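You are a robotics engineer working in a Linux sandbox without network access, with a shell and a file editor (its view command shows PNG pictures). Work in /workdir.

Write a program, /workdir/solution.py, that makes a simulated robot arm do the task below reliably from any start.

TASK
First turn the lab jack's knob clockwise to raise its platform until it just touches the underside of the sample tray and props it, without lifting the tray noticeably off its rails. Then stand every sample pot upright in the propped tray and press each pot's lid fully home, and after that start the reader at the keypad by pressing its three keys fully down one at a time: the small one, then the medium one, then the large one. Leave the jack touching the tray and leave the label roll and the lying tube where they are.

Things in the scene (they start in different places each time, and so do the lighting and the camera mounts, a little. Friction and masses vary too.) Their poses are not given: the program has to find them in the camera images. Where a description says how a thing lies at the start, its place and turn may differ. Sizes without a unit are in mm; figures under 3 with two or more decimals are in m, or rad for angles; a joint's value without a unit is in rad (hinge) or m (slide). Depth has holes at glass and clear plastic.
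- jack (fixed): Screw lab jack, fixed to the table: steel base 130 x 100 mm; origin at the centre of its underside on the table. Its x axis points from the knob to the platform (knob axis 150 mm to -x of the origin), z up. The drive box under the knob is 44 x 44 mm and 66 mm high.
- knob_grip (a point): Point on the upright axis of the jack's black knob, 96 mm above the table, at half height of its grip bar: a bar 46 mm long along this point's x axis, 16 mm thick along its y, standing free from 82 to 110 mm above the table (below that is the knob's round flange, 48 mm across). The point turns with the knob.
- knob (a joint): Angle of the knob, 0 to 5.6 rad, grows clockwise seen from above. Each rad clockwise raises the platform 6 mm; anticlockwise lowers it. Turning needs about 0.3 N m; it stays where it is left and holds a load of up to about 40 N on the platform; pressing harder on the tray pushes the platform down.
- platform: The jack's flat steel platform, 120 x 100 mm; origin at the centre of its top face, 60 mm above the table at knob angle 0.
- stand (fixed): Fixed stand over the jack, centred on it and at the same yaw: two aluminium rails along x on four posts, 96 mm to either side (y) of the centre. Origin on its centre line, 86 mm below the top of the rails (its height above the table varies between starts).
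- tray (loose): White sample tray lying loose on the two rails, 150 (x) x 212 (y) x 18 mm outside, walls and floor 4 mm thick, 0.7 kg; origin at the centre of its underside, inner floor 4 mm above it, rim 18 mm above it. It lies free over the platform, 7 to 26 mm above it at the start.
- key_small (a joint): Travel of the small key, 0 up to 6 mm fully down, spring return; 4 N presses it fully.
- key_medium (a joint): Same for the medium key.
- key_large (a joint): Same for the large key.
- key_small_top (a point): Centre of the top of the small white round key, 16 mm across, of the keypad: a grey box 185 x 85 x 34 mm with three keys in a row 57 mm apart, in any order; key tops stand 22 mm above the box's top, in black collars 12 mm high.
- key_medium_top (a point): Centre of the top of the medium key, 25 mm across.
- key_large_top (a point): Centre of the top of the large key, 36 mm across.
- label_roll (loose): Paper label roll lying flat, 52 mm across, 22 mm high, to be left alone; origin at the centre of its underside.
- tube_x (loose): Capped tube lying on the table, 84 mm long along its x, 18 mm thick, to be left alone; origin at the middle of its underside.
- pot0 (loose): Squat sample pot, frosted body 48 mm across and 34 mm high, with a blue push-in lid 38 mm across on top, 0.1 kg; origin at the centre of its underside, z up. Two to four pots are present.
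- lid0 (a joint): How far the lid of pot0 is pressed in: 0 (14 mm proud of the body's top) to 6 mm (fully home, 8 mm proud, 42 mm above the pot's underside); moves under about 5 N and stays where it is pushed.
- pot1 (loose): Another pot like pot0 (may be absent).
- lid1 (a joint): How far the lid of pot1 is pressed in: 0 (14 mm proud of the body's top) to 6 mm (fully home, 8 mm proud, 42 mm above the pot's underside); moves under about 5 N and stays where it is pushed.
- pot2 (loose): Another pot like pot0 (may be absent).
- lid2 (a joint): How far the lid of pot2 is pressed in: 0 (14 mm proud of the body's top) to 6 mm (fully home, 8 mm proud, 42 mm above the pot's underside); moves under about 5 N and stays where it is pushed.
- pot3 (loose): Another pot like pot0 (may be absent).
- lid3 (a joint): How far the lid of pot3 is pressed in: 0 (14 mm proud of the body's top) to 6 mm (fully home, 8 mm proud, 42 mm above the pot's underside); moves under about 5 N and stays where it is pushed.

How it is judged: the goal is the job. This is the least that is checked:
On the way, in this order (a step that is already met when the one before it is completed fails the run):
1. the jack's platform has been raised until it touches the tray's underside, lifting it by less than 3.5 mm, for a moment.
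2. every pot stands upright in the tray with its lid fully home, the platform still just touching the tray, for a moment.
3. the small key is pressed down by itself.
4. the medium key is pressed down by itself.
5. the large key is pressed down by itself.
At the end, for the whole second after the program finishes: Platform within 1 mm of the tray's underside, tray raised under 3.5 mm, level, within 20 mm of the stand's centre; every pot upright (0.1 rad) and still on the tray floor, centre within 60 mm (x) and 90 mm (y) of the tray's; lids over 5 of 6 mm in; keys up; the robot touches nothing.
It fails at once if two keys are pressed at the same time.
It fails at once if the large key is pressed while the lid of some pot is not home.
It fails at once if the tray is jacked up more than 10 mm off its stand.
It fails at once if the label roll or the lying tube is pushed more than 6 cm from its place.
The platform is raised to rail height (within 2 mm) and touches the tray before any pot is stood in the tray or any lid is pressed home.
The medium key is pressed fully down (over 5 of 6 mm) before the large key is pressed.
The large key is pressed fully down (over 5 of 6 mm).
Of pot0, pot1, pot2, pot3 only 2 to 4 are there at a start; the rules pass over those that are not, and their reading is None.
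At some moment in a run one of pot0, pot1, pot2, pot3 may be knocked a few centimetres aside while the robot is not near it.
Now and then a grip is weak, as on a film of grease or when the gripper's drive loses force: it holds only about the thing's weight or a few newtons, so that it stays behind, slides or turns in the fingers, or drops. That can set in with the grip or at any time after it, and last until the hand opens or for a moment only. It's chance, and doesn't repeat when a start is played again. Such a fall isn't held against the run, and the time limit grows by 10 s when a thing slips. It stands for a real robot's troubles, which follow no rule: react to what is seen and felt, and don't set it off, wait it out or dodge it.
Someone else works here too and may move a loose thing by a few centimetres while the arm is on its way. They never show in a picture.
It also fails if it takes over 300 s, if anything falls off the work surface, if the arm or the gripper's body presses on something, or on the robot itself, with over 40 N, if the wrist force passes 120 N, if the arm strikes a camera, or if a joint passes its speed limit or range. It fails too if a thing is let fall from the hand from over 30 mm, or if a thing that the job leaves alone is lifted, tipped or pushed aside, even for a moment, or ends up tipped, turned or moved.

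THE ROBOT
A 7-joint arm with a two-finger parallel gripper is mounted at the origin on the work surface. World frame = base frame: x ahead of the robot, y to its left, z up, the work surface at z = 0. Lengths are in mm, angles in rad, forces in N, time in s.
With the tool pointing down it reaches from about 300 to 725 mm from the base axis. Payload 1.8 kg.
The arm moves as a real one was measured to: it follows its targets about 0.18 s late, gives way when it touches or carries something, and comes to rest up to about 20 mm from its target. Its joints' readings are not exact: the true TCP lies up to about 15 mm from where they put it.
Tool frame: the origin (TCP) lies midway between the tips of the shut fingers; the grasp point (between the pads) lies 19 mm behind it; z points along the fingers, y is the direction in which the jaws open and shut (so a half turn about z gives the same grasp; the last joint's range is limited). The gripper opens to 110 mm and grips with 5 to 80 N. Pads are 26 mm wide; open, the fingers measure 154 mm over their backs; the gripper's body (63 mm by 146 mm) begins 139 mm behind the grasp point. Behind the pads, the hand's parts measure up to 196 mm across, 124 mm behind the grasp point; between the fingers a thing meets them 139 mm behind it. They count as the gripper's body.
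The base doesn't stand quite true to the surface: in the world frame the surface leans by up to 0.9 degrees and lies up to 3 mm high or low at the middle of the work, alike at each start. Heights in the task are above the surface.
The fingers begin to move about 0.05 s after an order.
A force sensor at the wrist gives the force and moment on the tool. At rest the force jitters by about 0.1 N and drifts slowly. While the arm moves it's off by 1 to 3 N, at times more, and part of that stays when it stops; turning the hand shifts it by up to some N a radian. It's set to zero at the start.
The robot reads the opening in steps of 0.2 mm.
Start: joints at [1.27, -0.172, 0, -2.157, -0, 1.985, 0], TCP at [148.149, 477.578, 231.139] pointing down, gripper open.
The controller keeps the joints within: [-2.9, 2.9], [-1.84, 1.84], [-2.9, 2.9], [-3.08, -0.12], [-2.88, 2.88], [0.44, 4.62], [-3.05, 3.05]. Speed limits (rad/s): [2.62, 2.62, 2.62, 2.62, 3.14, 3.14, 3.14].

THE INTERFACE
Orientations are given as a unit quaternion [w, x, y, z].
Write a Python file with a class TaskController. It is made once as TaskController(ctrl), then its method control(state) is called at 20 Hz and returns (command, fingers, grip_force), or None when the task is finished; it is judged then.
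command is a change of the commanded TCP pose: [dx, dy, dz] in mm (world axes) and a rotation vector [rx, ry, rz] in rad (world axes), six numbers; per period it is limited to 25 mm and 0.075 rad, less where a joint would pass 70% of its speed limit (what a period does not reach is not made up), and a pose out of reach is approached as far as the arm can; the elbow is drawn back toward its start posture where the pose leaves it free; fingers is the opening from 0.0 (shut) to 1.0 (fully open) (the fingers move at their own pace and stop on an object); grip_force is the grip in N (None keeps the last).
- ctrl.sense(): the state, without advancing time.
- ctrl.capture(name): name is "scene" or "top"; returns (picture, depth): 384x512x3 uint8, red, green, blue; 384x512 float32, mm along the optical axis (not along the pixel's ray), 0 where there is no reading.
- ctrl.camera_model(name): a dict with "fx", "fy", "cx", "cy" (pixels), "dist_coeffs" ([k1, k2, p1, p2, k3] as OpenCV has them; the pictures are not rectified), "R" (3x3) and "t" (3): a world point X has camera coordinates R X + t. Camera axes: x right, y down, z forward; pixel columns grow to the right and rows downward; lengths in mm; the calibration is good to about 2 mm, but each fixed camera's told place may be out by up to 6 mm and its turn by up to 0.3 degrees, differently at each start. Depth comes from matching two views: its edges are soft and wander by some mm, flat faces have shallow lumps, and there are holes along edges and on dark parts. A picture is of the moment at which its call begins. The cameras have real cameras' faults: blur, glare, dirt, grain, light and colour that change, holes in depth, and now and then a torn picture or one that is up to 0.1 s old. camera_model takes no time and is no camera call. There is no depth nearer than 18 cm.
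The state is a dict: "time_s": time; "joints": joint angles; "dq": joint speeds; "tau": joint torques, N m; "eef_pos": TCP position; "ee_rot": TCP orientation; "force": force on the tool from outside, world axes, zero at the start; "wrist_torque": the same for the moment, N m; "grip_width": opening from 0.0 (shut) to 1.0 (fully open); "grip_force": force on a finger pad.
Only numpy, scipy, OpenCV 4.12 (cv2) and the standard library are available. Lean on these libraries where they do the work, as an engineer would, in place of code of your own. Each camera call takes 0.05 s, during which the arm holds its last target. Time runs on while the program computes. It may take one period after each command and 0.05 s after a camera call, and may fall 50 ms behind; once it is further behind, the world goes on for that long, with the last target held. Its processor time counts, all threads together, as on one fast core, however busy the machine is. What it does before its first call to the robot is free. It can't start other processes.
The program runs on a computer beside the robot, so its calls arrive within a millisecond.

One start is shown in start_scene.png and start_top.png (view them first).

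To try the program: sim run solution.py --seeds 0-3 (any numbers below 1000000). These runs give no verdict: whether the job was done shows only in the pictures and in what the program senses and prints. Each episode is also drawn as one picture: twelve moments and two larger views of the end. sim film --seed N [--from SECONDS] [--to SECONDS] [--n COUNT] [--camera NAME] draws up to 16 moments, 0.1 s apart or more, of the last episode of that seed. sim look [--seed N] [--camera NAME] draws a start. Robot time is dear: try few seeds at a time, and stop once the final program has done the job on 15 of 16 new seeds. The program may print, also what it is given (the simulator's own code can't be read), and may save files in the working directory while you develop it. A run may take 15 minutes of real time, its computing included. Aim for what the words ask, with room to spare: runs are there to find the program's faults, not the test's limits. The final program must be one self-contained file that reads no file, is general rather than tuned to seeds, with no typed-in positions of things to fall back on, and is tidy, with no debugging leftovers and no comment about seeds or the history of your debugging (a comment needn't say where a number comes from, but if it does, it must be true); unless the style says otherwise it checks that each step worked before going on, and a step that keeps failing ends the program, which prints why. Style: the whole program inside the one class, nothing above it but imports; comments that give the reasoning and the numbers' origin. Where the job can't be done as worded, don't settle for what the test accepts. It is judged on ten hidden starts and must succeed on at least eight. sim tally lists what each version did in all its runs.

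View /workdir/start_scene.png

View /workdir/start_top.png

```bash
cd /workdir; ls -la; sim --help; nproc; python3 -V; python3 -c "import matplotlib; print(matplotlib.__version__)"
```

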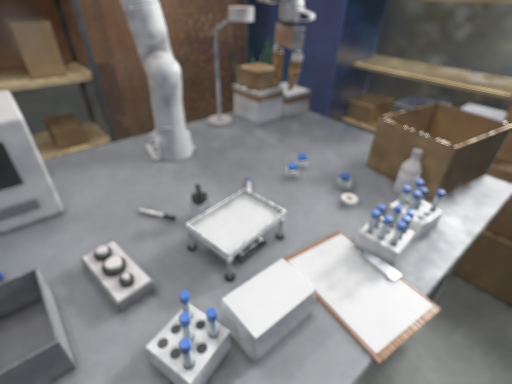

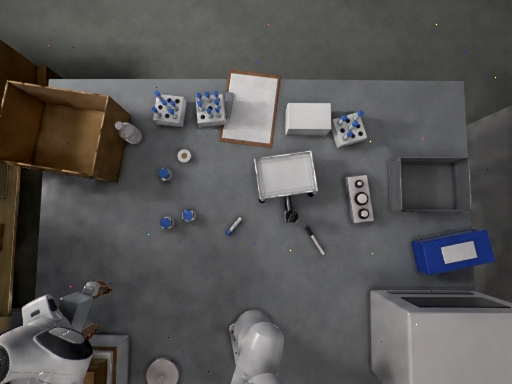

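```text
total 472
drwxr-xr-x  3 agent agent   4096 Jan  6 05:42 .
drwxr-xr-x 23 root  root    4096 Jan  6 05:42 ..
drwxr-xr-x  2 agent agent   4096 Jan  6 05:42 pics
-rw-r--r--  1 agent agent 231862 Jan  1  1970 start_scene.png
-rw-r--r--  1 agent agent 234875 Jan  1  1970 start_top.png
usage: sim [-h] {run,look,film,tally} ...

positional arguments:
  {run,look,film,tally}

options:
  -h, --help            show this help message and exit
4
Python 3.13.15
Traceback (most recent call last):
  File "<string>", line 1, in <module>
    import matplotlib; print(matplotlib.__version__)
    ^^^^^^^^^^^^^^^^^
ModuleNotFoundError: No module named 'matplotlib'
```

```bash
cd /workdir; sim run --help; sim look --help; sim film --help; sim tally; ls pics; python3 -c "import numpy, scipy, cv2; print(numpy.__version__, scipy.__version__, cv2.__version__)"
```

```text
usage: sim run [-h] [--seeds SEEDS] [--film] program

positional arguments:
  program

options:
  -h, --help     show this help message and exit
  --seeds SEEDS
  --film
usage: sim look [-h] [--seed SEED] [--camera CAMERA]

options:
  -h, --help       show this help message and exit
  --seed SEED
  --camera CAMERA
usage: sim film [-h] [--seed SEED] [--from START] [--to STOP] [--n N]
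                [--camera CAMERA]

options:
  -h, --help       show this help message and exit
  --seed SEED
  --from START
  --to STOP
  --n N
  --camera CAMERA
no runs yet
2.3.5 1.16.1 4.12.0
```

```bash
cd /workdir; mkdir -p data dev; cat > dev/collect.py <<'E'
import numpy as np, pickle, time, os
class TaskController:
    def __init__(s, ctrl):
        s.c=ctrl
    def control(s, st):
        d={'st':st}
        for n in ('top','scene'):
            d[n+'_model']=s.c.camera_model(n)
            d[n]=[s.c.capture(n) for i in range(10)]
        k=len([f for f in os.listdir('/workdir/data') if f.startswith('s')])
        f='/workdir/data/s%d_%d.pkl'%(k,int(time.time()*1000)%100000)
        pickle.dump(d,open(f,'wb'))
        print(f, st, d['top_model'], d['scene_model'], s.c.sense()['time_s'])
        return None
E
sim run dev/collect.py --seeds 0-0; ls data pics
```

```text
seed 0: ran (2.3 s)
  peaks (forces smoothed over 0.04 s; joint_speed as a share of its limit): {'wrist_N': 0.05, 'joint_speed': 0.0}
  printed:
    /workdir/data/s0_64307.pkl {'time_s': 0.0, 'joints': array([ 1.26999210e+00, -1.69321929e-01, -1.39241830e-05, -2.15742072e+00,
           -3.63949784e-08,  1.98526060e+00,  1.50030574e-05]), 'dq': array([-9.46409282e-04, -7.67162552e-05, -1.09516538e-03, -4.13002464e-04,
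            1.58212963e-04,  1.19329500e-03,  5.01694015e-04]), 'tau': array([ 1.65990925e-01, -2.78493592e+01,  5.02953353e-02,  2.53336694e+01,
            7.69205465e-01,  2.66639700e+00,  1.85262942e-02]), 'eef_pos': array([148.02165829, 477.13185822, 229.62170534]), 'ee_rot': array([ 0.00084084,  0.80508174,  0.59316218, -0.00114316]), 'force': array([0., 0., 0.]), 'wrist_torque': array([-0.00312758, -0.00202303, -0.00470438]), 'grip_force': 0.0, 'grip_width': 1.0} {'fx': 314.92800000000005, 'fy': 314.112, 'cx': 248.756, 'cy': 193.3, 'dist_coeffs': array([-0.05142,  0.05377, -0.00019,  0.00067, -0.01749]), 'R': array([[-0.00732742, -0.99995539, -0.00596078],
           [-0.99460995,  0.00790453, -0.10338548],
           [ 0.10342798,  0.0051711 , -0.9946235 ]]), 't': array([   3.1911719 ,  538.29966192, 1164.65956778])} {'fx': 294.14399999999995, 'fy': 294.14399999999995, 'cx': 255.5, 'cy': 191.5, 'dist_coeffs': array([0., 0., 0., 0., 0.]), 'R': array([[ 0.6702905 ,  0.74195054,  0.01483388],
           [ 0.45362651, -0.39383028, -0.79945025],
           [-0.58731051,  0.54259294, -0.60054913]]), 't': array([-359.8459838 , -172.33916742, 1232.70493873])} 1.0
1 run
data:
s0_64307.pkl

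pics:
```

```bash
cd /workdir; sim run dev/collect.py --seeds 1-11 | grep -E "seed|pkl" | cut -c1-60; ls data pics . 
```

```text
seed 1: ran (2.3 s)
    /workdir/data/s4_82447.pkl {'time_s': 0.0, 'joints': arr
seed 2: ran (2.3 s)
    /workdir/data/s2_82134.pkl {'time_s': 0.0, 'joints': arr
seed 3: ran (2.3 s)
    /workdir/data/s1_81850.pkl {'time_s': 0.0, 'joints': arr
seed 4: ran (2.3 s)
    /workdir/data/s3_82422.pkl {'time_s': 0.0, 'joints': arr
seed 5: ran (2.3 s)
    /workdir/data/s6_93728.pkl {'time_s': 0.0, 'joints': arr
seed 6: ran (2.3 s)
    /workdir/data/s5_93509.pkl {'time_s': 0.0, 'joints': arr
seed 7: ran (2.3 s)
    /workdir/data/s8_94355.pkl {'time_s': 0.0, 'joints': arr
seed 8: ran (2.3 s)
    /workdir/data/s7_94277.pkl {'time_s': 0.0, 'joints': arr
seed 9: ran (2.3 s)
    /workdir/data/s9_4061.pkl {'time_s': 0.0, 'joints': arra
seed 10: ran (2.3 s)
    /workdir/data/s11_6383.pkl {'time_s': 0.0, 'joints': arr
seed 11: ran (2.3 s)
    /workdir/data/s10_5377.pkl {'time_s': 0.0, 'joints': arr
.:
data
dev
pics
start_scene.png
start_top.png

data:
s0_64307.pkl
s10_5377.pkl
s11_6383.pkl
s1_81850.pkl
s2_82134.pkl
s3_82422.pkl
s4_82447.pkl
s5_93509.pkl
s6_93728.pkl
s7_94277.pkl
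s8_94355.pkl
s9_4061.pkl

pics:
```

```bash
cd /workdir/data; mv s0_* d0.pkl; mv s4_* d1.pkl; mv s2_* d2.pkl; mv s1_* d3.pkl; mv s3_* d4.pkl; mv s6_* d5.pkl; mv s5_* d6.pkl; mv s8_* d7.pkl; mv s7_* d8.pkl; mv s9_* d9.pkl; mv s11_* d10.pkl; mv s10_* d11.pkl; cd ..
cat > dev/v1.py <<'E'
import pickle,numpy as np,cv2
for cam in('top','scene'):
  for g in range(2):
    ims=[]
    for i in range(g*6,g*6+6):
        d=pickle.load(open(f'data/d{i}.pkl','rb'))
        im=np.median([f[0] for f in d[cam]],0).astype(np.uint8)[...,::-1].copy()
        cv2.putText(im,str(i),(5,20),0,.7,(0,255,255),2)
        ims.append(im)
        m=d[cam+'_model']; print(cam,i,(-m['R'].T@m['t']).round(),m['fx'])
    cv2.imwrite(f'pics/all_{cam}{g}.png',np.vstack([np.hstack(ims[:3]),np.hstack(ims[3:])]))
E
python3 dev/v1.py
```

View /workdir/pics/all_top0.png

View /workdir/pics/all_top1.png

View /workdir/pics/all_scene0.png

```text
top 0 [ 415.   -7. 1214.] 314.92800000000005
top 1 [ 397.    3. 1235.] 314.92800000000005
top 2 [ 409.   20. 1241.] 314.92800000000005
top 3 [ 422.    3. 1241.] 314.92800000000005
top 4 [ 398.  -10. 1238.] 314.92800000000005
top 5 [ 407.   15. 1226.] 314.92800000000005
top 6 [ 434.  -11. 1229.] 314.92800000000005
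top 7 [ 394.   -6. 1219.] 314.92800000000005
top 8 [ 429.   12. 1231.] 314.92800000000005
top 9 [ 408.    3. 1240.] 314.92800000000005
top 10 [ 434.   -6. 1246.] 314.92800000000005
top 11 [ 404.   -5. 1246.] 314.92800000000005
scene 0 [1043. -470.  608.] 294.14399999999995
scene 1 [1047. -491.  569.] 294.14399999999995
scene 2 [1063. -463.  594.] 294.14399999999995
scene 3 [1062. -479.  595.] 294.14399999999995
scene 4 [1060. -454.  595.] 294.14399999999995
scene 5 [1050. -482.  594.] 294.14399999999995
scene 6 [1045. -475.  600.] 294.14399999999995
scene 7 [1038. -487.  569.] 294.14399999999995
scene 8 [1077. -470.  569.] 294.14399999999995
scene 9 [1051. -462.  581.] 294.14399999999995
scene 10 [1047. -465.  592.] 294.14399999999995
scene 11 [1038. -453.  593.] 294.14399999999995
```

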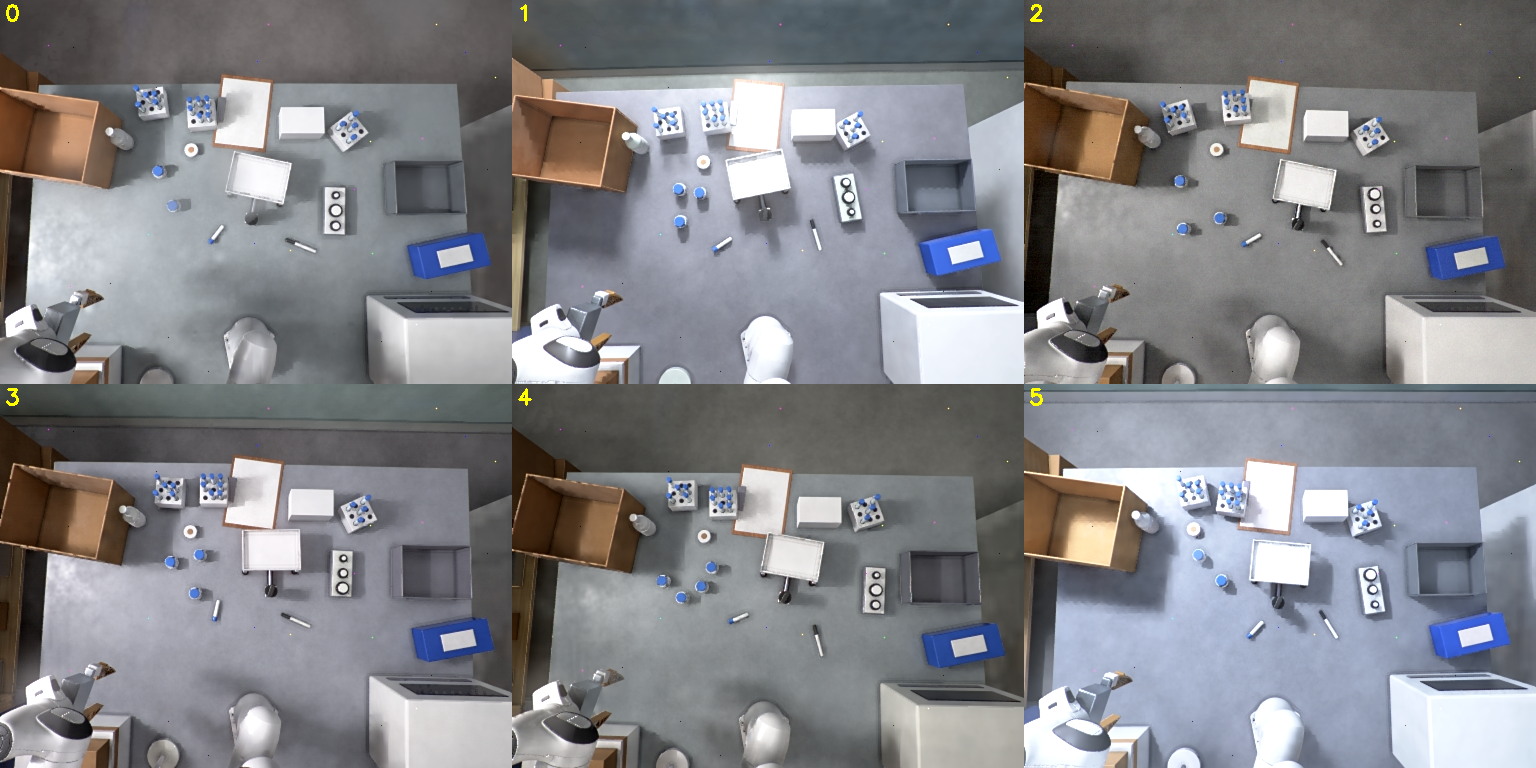

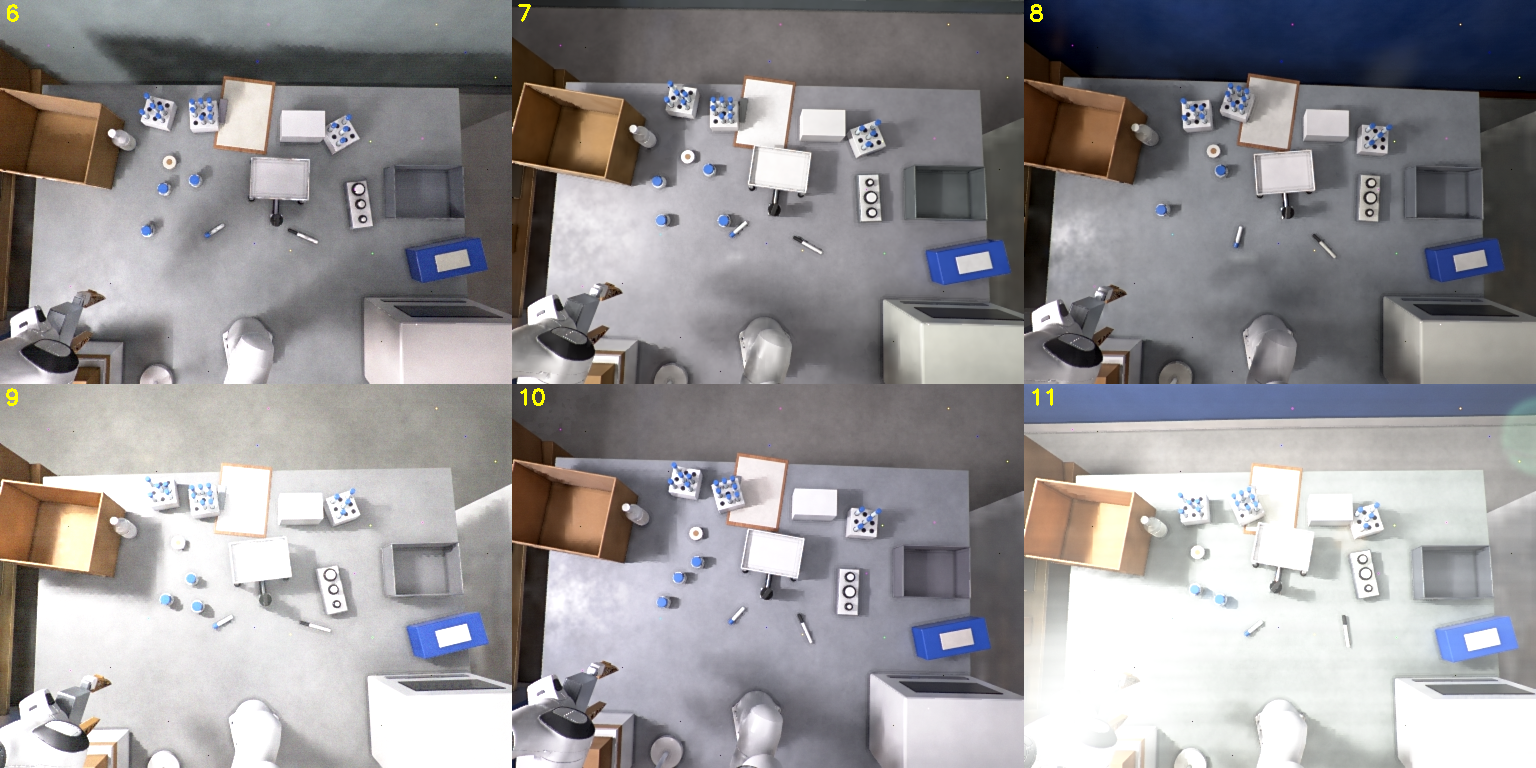

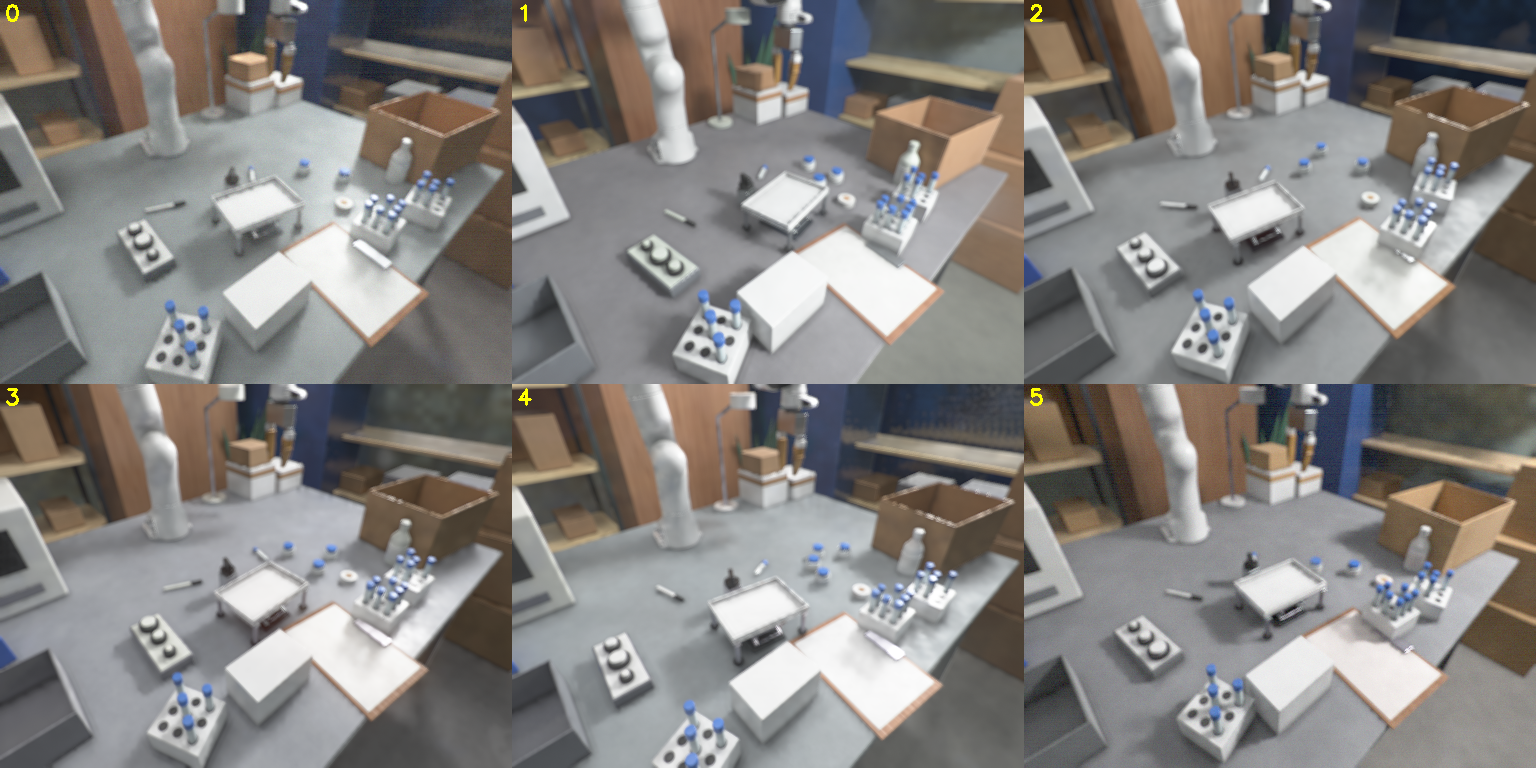

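```bash
cd /workdir; cat > dev/u.py <<'E'
import pickle,numpy as np,cv2,warnings
warnings.filterwarnings('ignore')
def load(i): return pickle.load(open(f'/workdir/data/d{i}.pkl','rb'))
def K(m): return np.array([[m['fx'],0,m['cx']],[0,m['fy'],m['cy']],[0,0,1]])
def rays(m):
    u,v=np.meshgrid(np.arange(512.),np.arange(384.))
    n=cv2.undistortPoints(np.stack([u,v],-1).reshape(-1,1,2),K(m),m['dist_coeffs']).reshape(384,512,2)
    return np.dstack([n,np.ones((384,512))])@m['R'], -m['R'].T@m['t']
def cloud(d,cam,n=10):
    m=d[cam+'_model']; r,c=rays(m)
    D=np.array([f[1] for f in d[cam][:n]]); D[D==0]=np.nan
    D=np.nanmedian(D,0)
    im=np.median([f[0] for f in d[cam][:n]],0).astype(np.uint8)
    return im,c+r*D[...,None]
def cm(z,a,b):
    o=cv2.applyColorMap(np.clip(np.nan_to_num((z-a)/(b-a))*255,0,255).astype(np.uint8),cv2.COLORMAP_TURBO); o[np.isnan(z)]=0; return o
E
cat > dev/v2.py <<'E'
from u import *
rows=[]
for i in (0,4,11):
    d=load(i); im,P=cloud(d,'top')
    s=np.s_[130:260,140:390]
    rows.append(np.hstack([cv2.resize(x,None,fx=3.5,fy=3.5,interpolation=cv2.INTER_NEAREST) for x in (im[s][...,::-1],cm(P[s][...,2],-15,130))]))
cv2.imwrite('pics/a.png',np.vstack(rows))
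rows=[]
for i in (0,4,11):
    d=load(i); im,P=cloud(d,'scene')
    s=np.s_[140:300,80:380]
    rows.append(np.hstack([cv2.resize(x,None,fx=3,fy=3,interpolation=cv2.INTER_NEAREST) for x in (im[s][...,::-1],cm(P[s][...,2],-15,130))]))
cv2.imwrite('pics/b.png',np.vstack(rows))
d=load(0)
for cam in('top','scene'):
  D=np.array([f[1] for f in d[cam]]); print(D[:,250,180:186], D[:,200,250:256])
E
python3 dev/v2.py
```

View /workdir/pics/a.png

View /workdir/pics/b.png

```text
[[1191.1183 1189.9349 1189.6351 1191.6134 1191.0569 1192.8126]
 [1195.7819 1192.6744 1195.3307 1192.4694 1191.7812 1196.2087]
 [1193.911  1193.9984 1195.5768 1199.5114 1200.8925 1196.9172]
 [1187.7502 1192.3735 1192.4352 1196.094  1193.6001 1195.3424]
 [1189.9867 1193.0829 1189.8394 1191.58   1190.4741 1195.4653]
 [1187.5166 1186.5712 1190.6669 1190.768  1191.4858 1191.7343]
 [1195.9113 1198.9462 1200.4618 1195.7227 1198.4159 1199.0055]
 [1194.4543 1194.5032 1197.0006 1188.9833 1193.3544 1195.0209]
 [1188.2435 1191.3102 1191.8726 1192.125  1198.2164 1194.7463]
 [1186.1396 1184.9266 1184.4077 1189.9939 1189.8253 1195.4982]] [[1202.8778 1200.2372 1191.4448 1187.1545 1184.8759 1183.3022]
 [1207.6748 1206.2595 1201.1923 1187.9012 1182.8356 1175.5382]
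 [1207.224  1200.0559 1195.0713 1181.6299 1169.756  1176.2332]
 [1206.2148    0.     1189.0778 1180.3945 1183.8064 1186.5005]
 [1209.6118 1211.0516 1197.2473 1189.0352 1185.5215 1181.1841]
 [1216.2468 1205.0605 1200.0637 1192.5208 1187.4478 1185.8269]
 [1207.2517 1205.7231 1200.2472 1193.071  1183.4233 1182.0813]
 [1205.6158 1192.2723 1182.1475 1175.8987 1169.2626 1172.6134]
 [1214.8433 1203.632  1194.5745 1187.5106 1177.5161 1179.1819]
 [1214.2834 1202.6252 1198.1279 1182.2689 1176.1821 1173.2255]]
[[782.3256  784.10406 785.2223  785.59    784.1708  784.48126]
 [781.8964  783.73706 786.2794  784.7555  783.6296  782.09827]
 [782.4913  781.4834  778.8682  779.27234 780.7147  780.968  ]
 [783.91376 785.03986 783.8824  786.7723  785.31995 783.0609 ]
 [782.44403 781.0702  781.393   785.55176 781.7725  781.95715]
 [782.44763 785.9802  782.2997  781.43304 785.2044  784.0919 ]
 [779.36945 781.51385 780.61194 780.8771  783.51074 785.7133 ]
 [785.44977 786.8143  785.197   786.99725 786.329   783.68243]
 [781.1276  782.1495  781.75024 783.92035 781.88464 781.4282 ]
 [782.1844  783.06134 784.4815  784.46747 784.5756  783.598  ]] [[824.4984  826.202   822.2116  821.92816 823.0566  819.896  ]
 [825.63824 825.5546  823.55676 823.285   822.8806  822.87994]
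 [828.12396 826.01685 826.2003  825.757   824.5237  821.64355]
 [822.3292  822.1502  821.3392  824.6058  824.3025  820.10486]
 [819.0532  819.482   816.9822  816.34    816.22186 817.94885]
 [823.2563  823.5862  823.6646  822.00916 823.74365 822.83374]
 [823.8067  821.7532  821.0711  820.9072  816.9897  820.9883 ]
 [827.7678  827.48395 822.3853  822.47076 818.28406 820.25507]
 [820.79364 821.37427 819.34735 814.3125  816.9378  818.2003 ]
 [825.5668  825.6814  824.83966 827.2966  825.80457 821.16235]]
```

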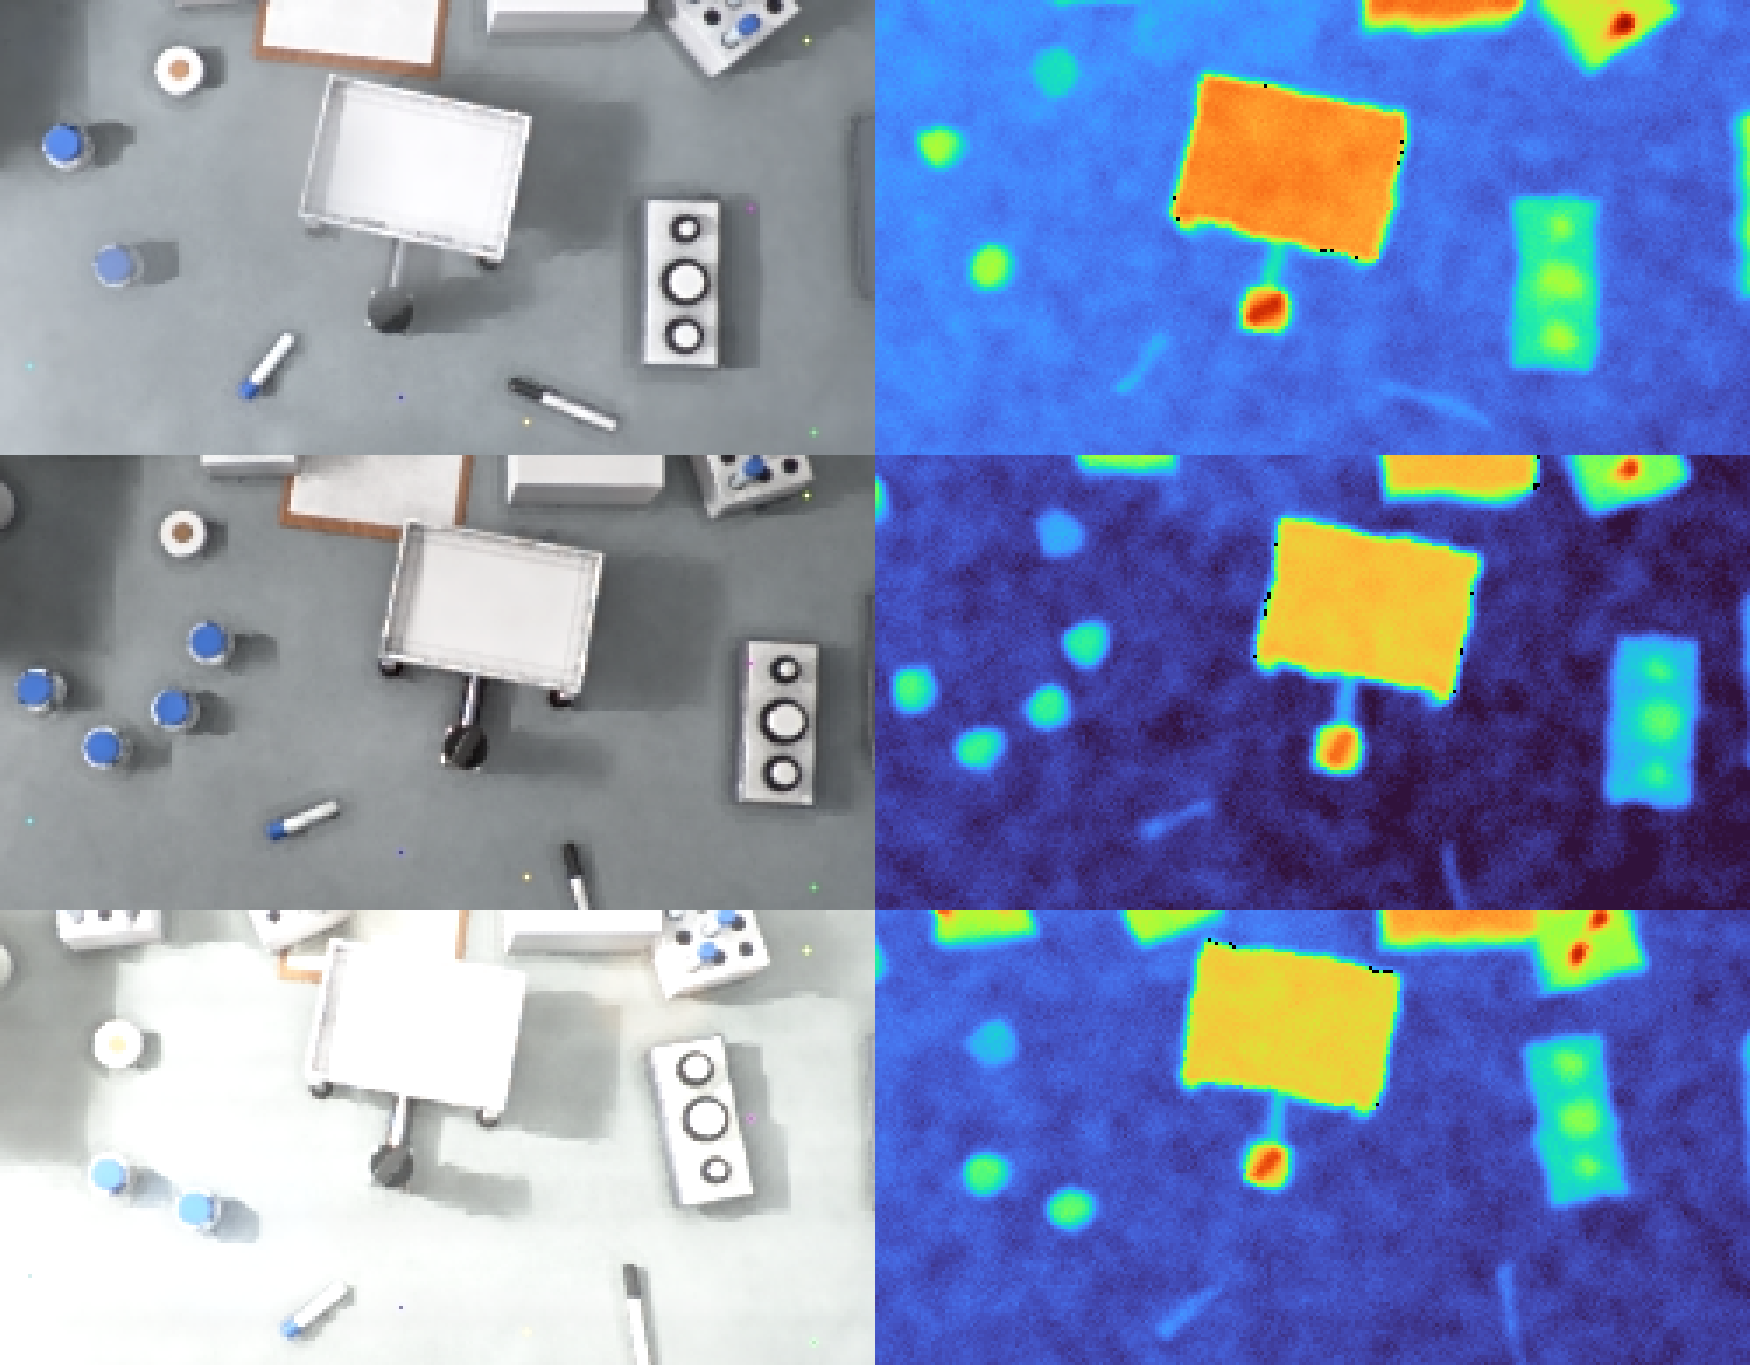

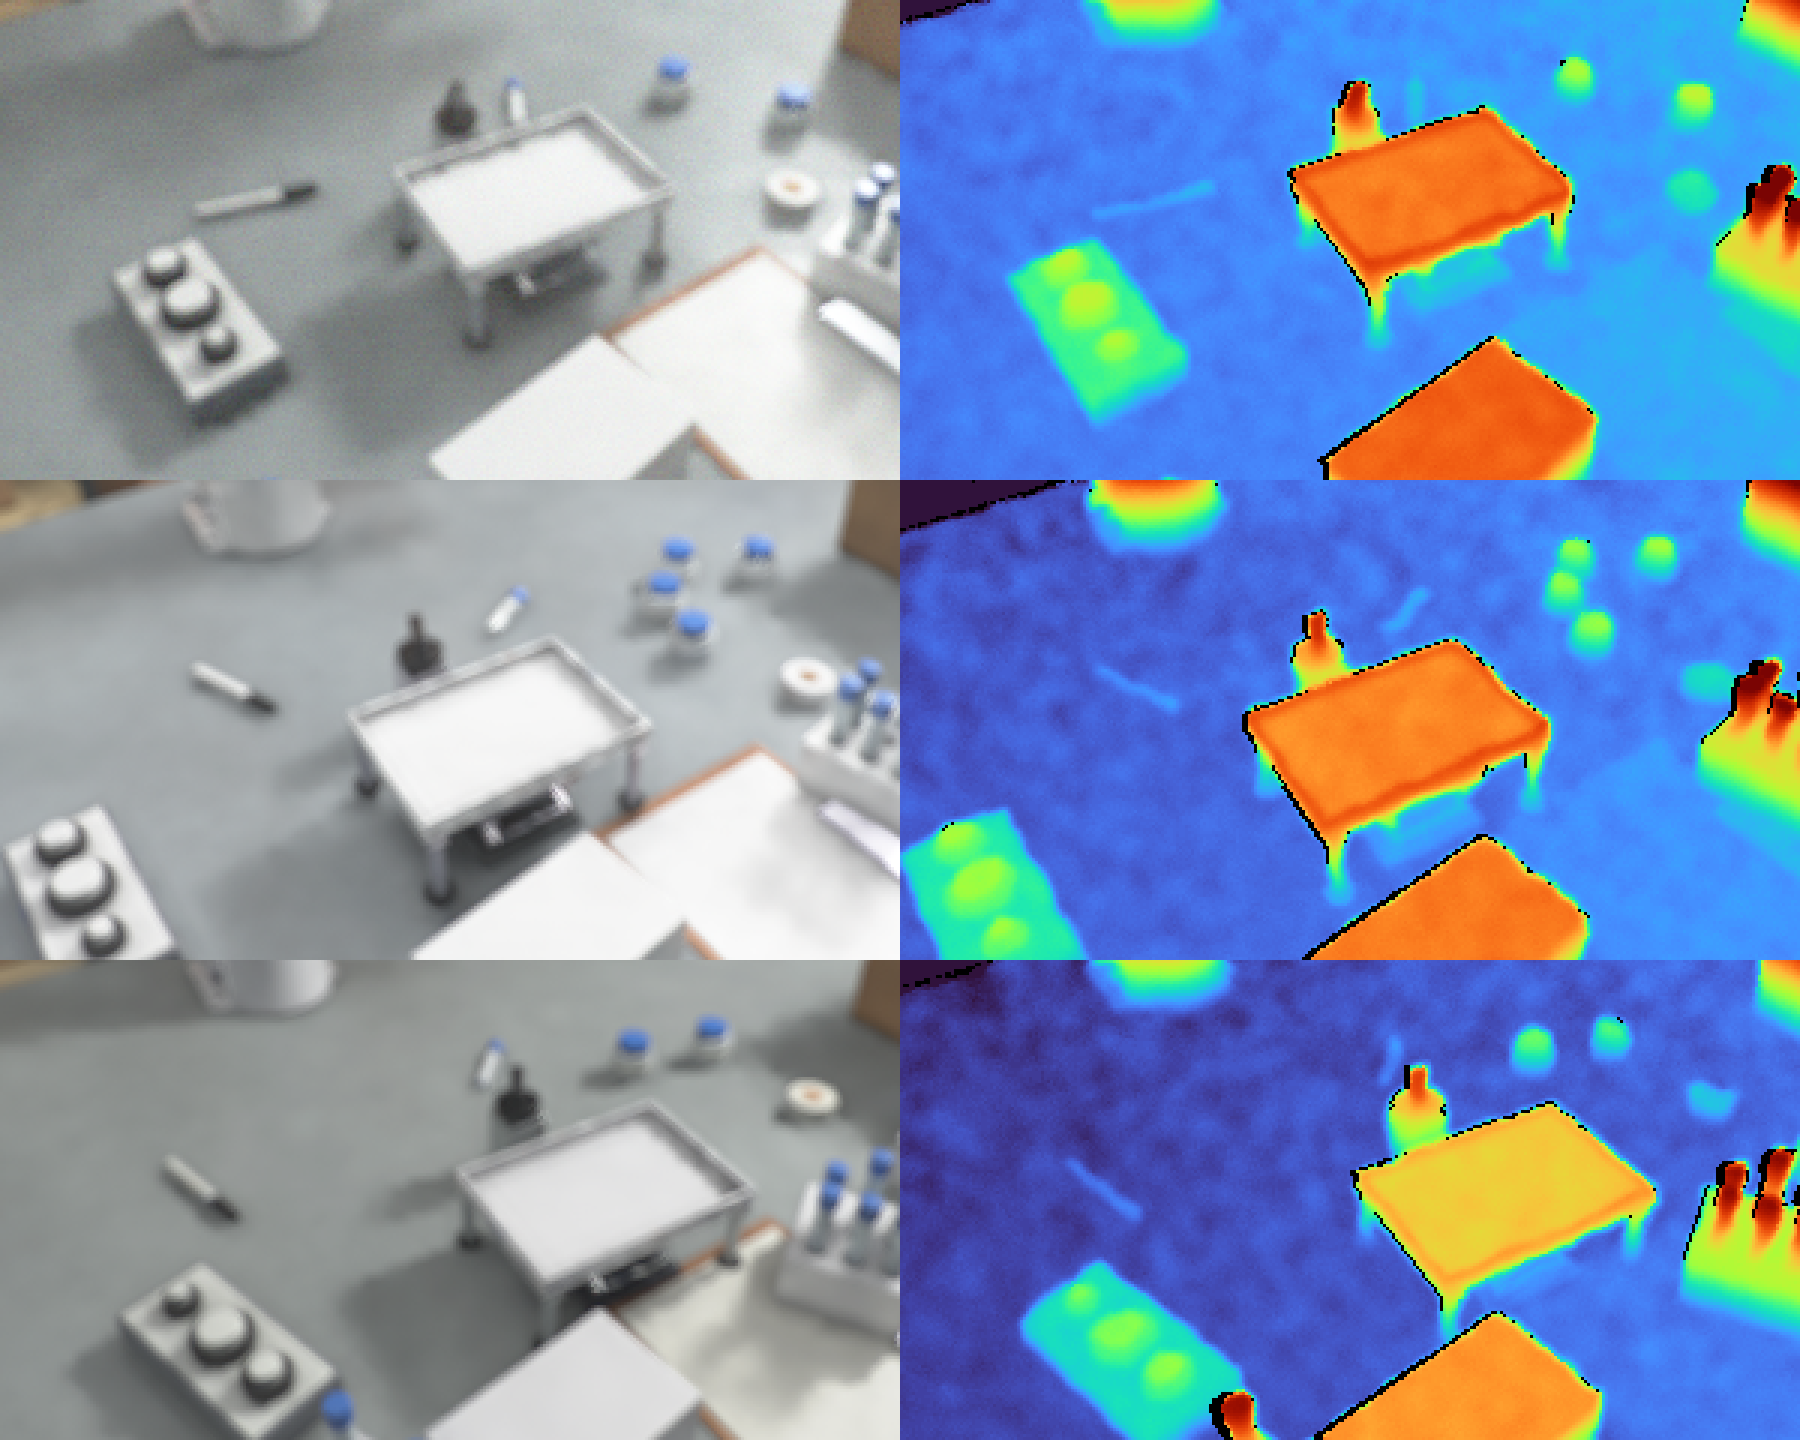

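```bash
cd /workdir; cat > dev/ex1.py <<'E'
import numpy as np, pickle, time, os
from scipy.spatial.transform import Rotation as Ro
class TaskController:
    def __init__(s, ctrl):
        s.c=ctrl; s.g=None; s.log=[]; s.shots=[]; s.f=1.0; s.tag=''
    def control(s, st):
        s.st=st
        if s.g is None:
            s.p=st['eef_pos'].copy(); s.yaw=1.27; s.g=s.run()
        s.log.append((st,s.p.copy(),s.yaw,s.tag))
        try: d=next(s.g)
        except StopIteration:
            f='/workdir/data/e%d.pkl'%(int(time.time()*1000)%1000000)
            pickle.dump(dict(log=s.log,shots=s.shots,top_model=s.c.camera_model('top'),scene_model=s.c.camera_model('scene')),open(f,'wb')); print(f)
            return None
        s.p+=d[:3]; s.yaw+=d[3]
        return np.r_[d[:3],0,0,d[3]],s.f,20
    def go(s,p,yaw,v=200):
        d=np.r_[np.array(p)-s.p,yaw-s.yaw]
        n=int(max(np.linalg.norm(d[:3])/v,abs(d[3])/.8,.4)*20*1.5)
        u=np.linspace(0,1,n+1); u=u*u*(3-2*u)
        for k in np.diff(u): yield d*k
    def wait(s,n):
        for i in range(n): yield np.zeros(4)
    def shot(s):
        s.shots.append(dict(st=s.c.sense(),top=[s.c.capture('top') for i in range(5)],scene=[s.c.capture('scene') for i in range(5)]))
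    def run(s):
        s.shot()
        for p,yaw,f in (((450,270,200),0,0),((450,270,110),0.7,0),((450,270,110),-0.9,.6),((400,-50,170),0,0),((500,-300,130),0,0),((530,-50,200),0,0),((300,0,200),0,0)):
            s.tag='go'; s.f=f
            if np.linalg.norm(s.p[:2]-p[:2])>10:
                yield from s.go((s.p[0],s.p[1],200),s.yaw)
                yield from s.go((p[0],p[1],200),yaw)
            yield from s.go(p,yaw); yield from s.wait(25); s.shot()
        yield from s.go((300,-60,60),0); yield from s.wait(20)
        f0=s.st['force'][2]; s.tag='down'
        while s.st['force'][2]-f0<18 and s.p[2]>-60: yield np.array([0,0,-.75,0])
        yield from s.wait(15); s.shot()
        s.tag='up'
        for i in range(60): yield np.array([0,0,.75,0])
        yield from s.go((300,-60,120),0); yield from s.wait(15)
        s.tag='x'
        for ax in range(3):
            for sg in (1,-1):
                for i in range(40): yield np.eye(4)[ax]*sg*.5
                yield from s.wait(10)
E
sim run dev/ex1.py --seeds 0-0; ls pics
```

```text
seed 0: stopped at 61.65 s: the program stopped with an error, or used up its computing time (61.65 s)
  peaks (forces smoothed over 0.04 s; joint_speed as a share of its limit): {'wrist_N': 22.27, 'joint_speed': 0.28}; upsets: ['pot1 knocked at 52.8 s']
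  printed:
    Traceback (most recent call last):
      File "/workdir/dev/ex1.py", line 11, in control
        try: d=next(s.g)
               ~~~~^^^^^
    StopIteration
    
    During handling of the above exception, another exception occurred:
    
    Traceback (most recent call last):
      File "/workdir/dev/ex1.py", line 14, in control
        pickle.dump(dict(log=s.log,shots=s.shots,top_model=s.c.camera_model('top'),scene_model=s.c.camera_model('scene')),open(f,'wb')); print(f)
        ~~~~~~~~~~~^^^^^^^^^^^^^^^^^^^^^^^^^^^^^^^^^^^^^^^^^^^^^^^^^^^^^^^^^^^^^^^^^^^^^^^^^^^^^^^^^^^^^^^^^^^^^^^^^^^^^^^^^^^^^^^^^^^^
    OSError: [Errno 27] File too large
seed 0 drawn, picture: /workdir/pics/film_13_0.png
1 run
a.png
all_scene0.png
all_scene1.png
all_top0.png
all_top1.png
b.png
film_13_0.png
```

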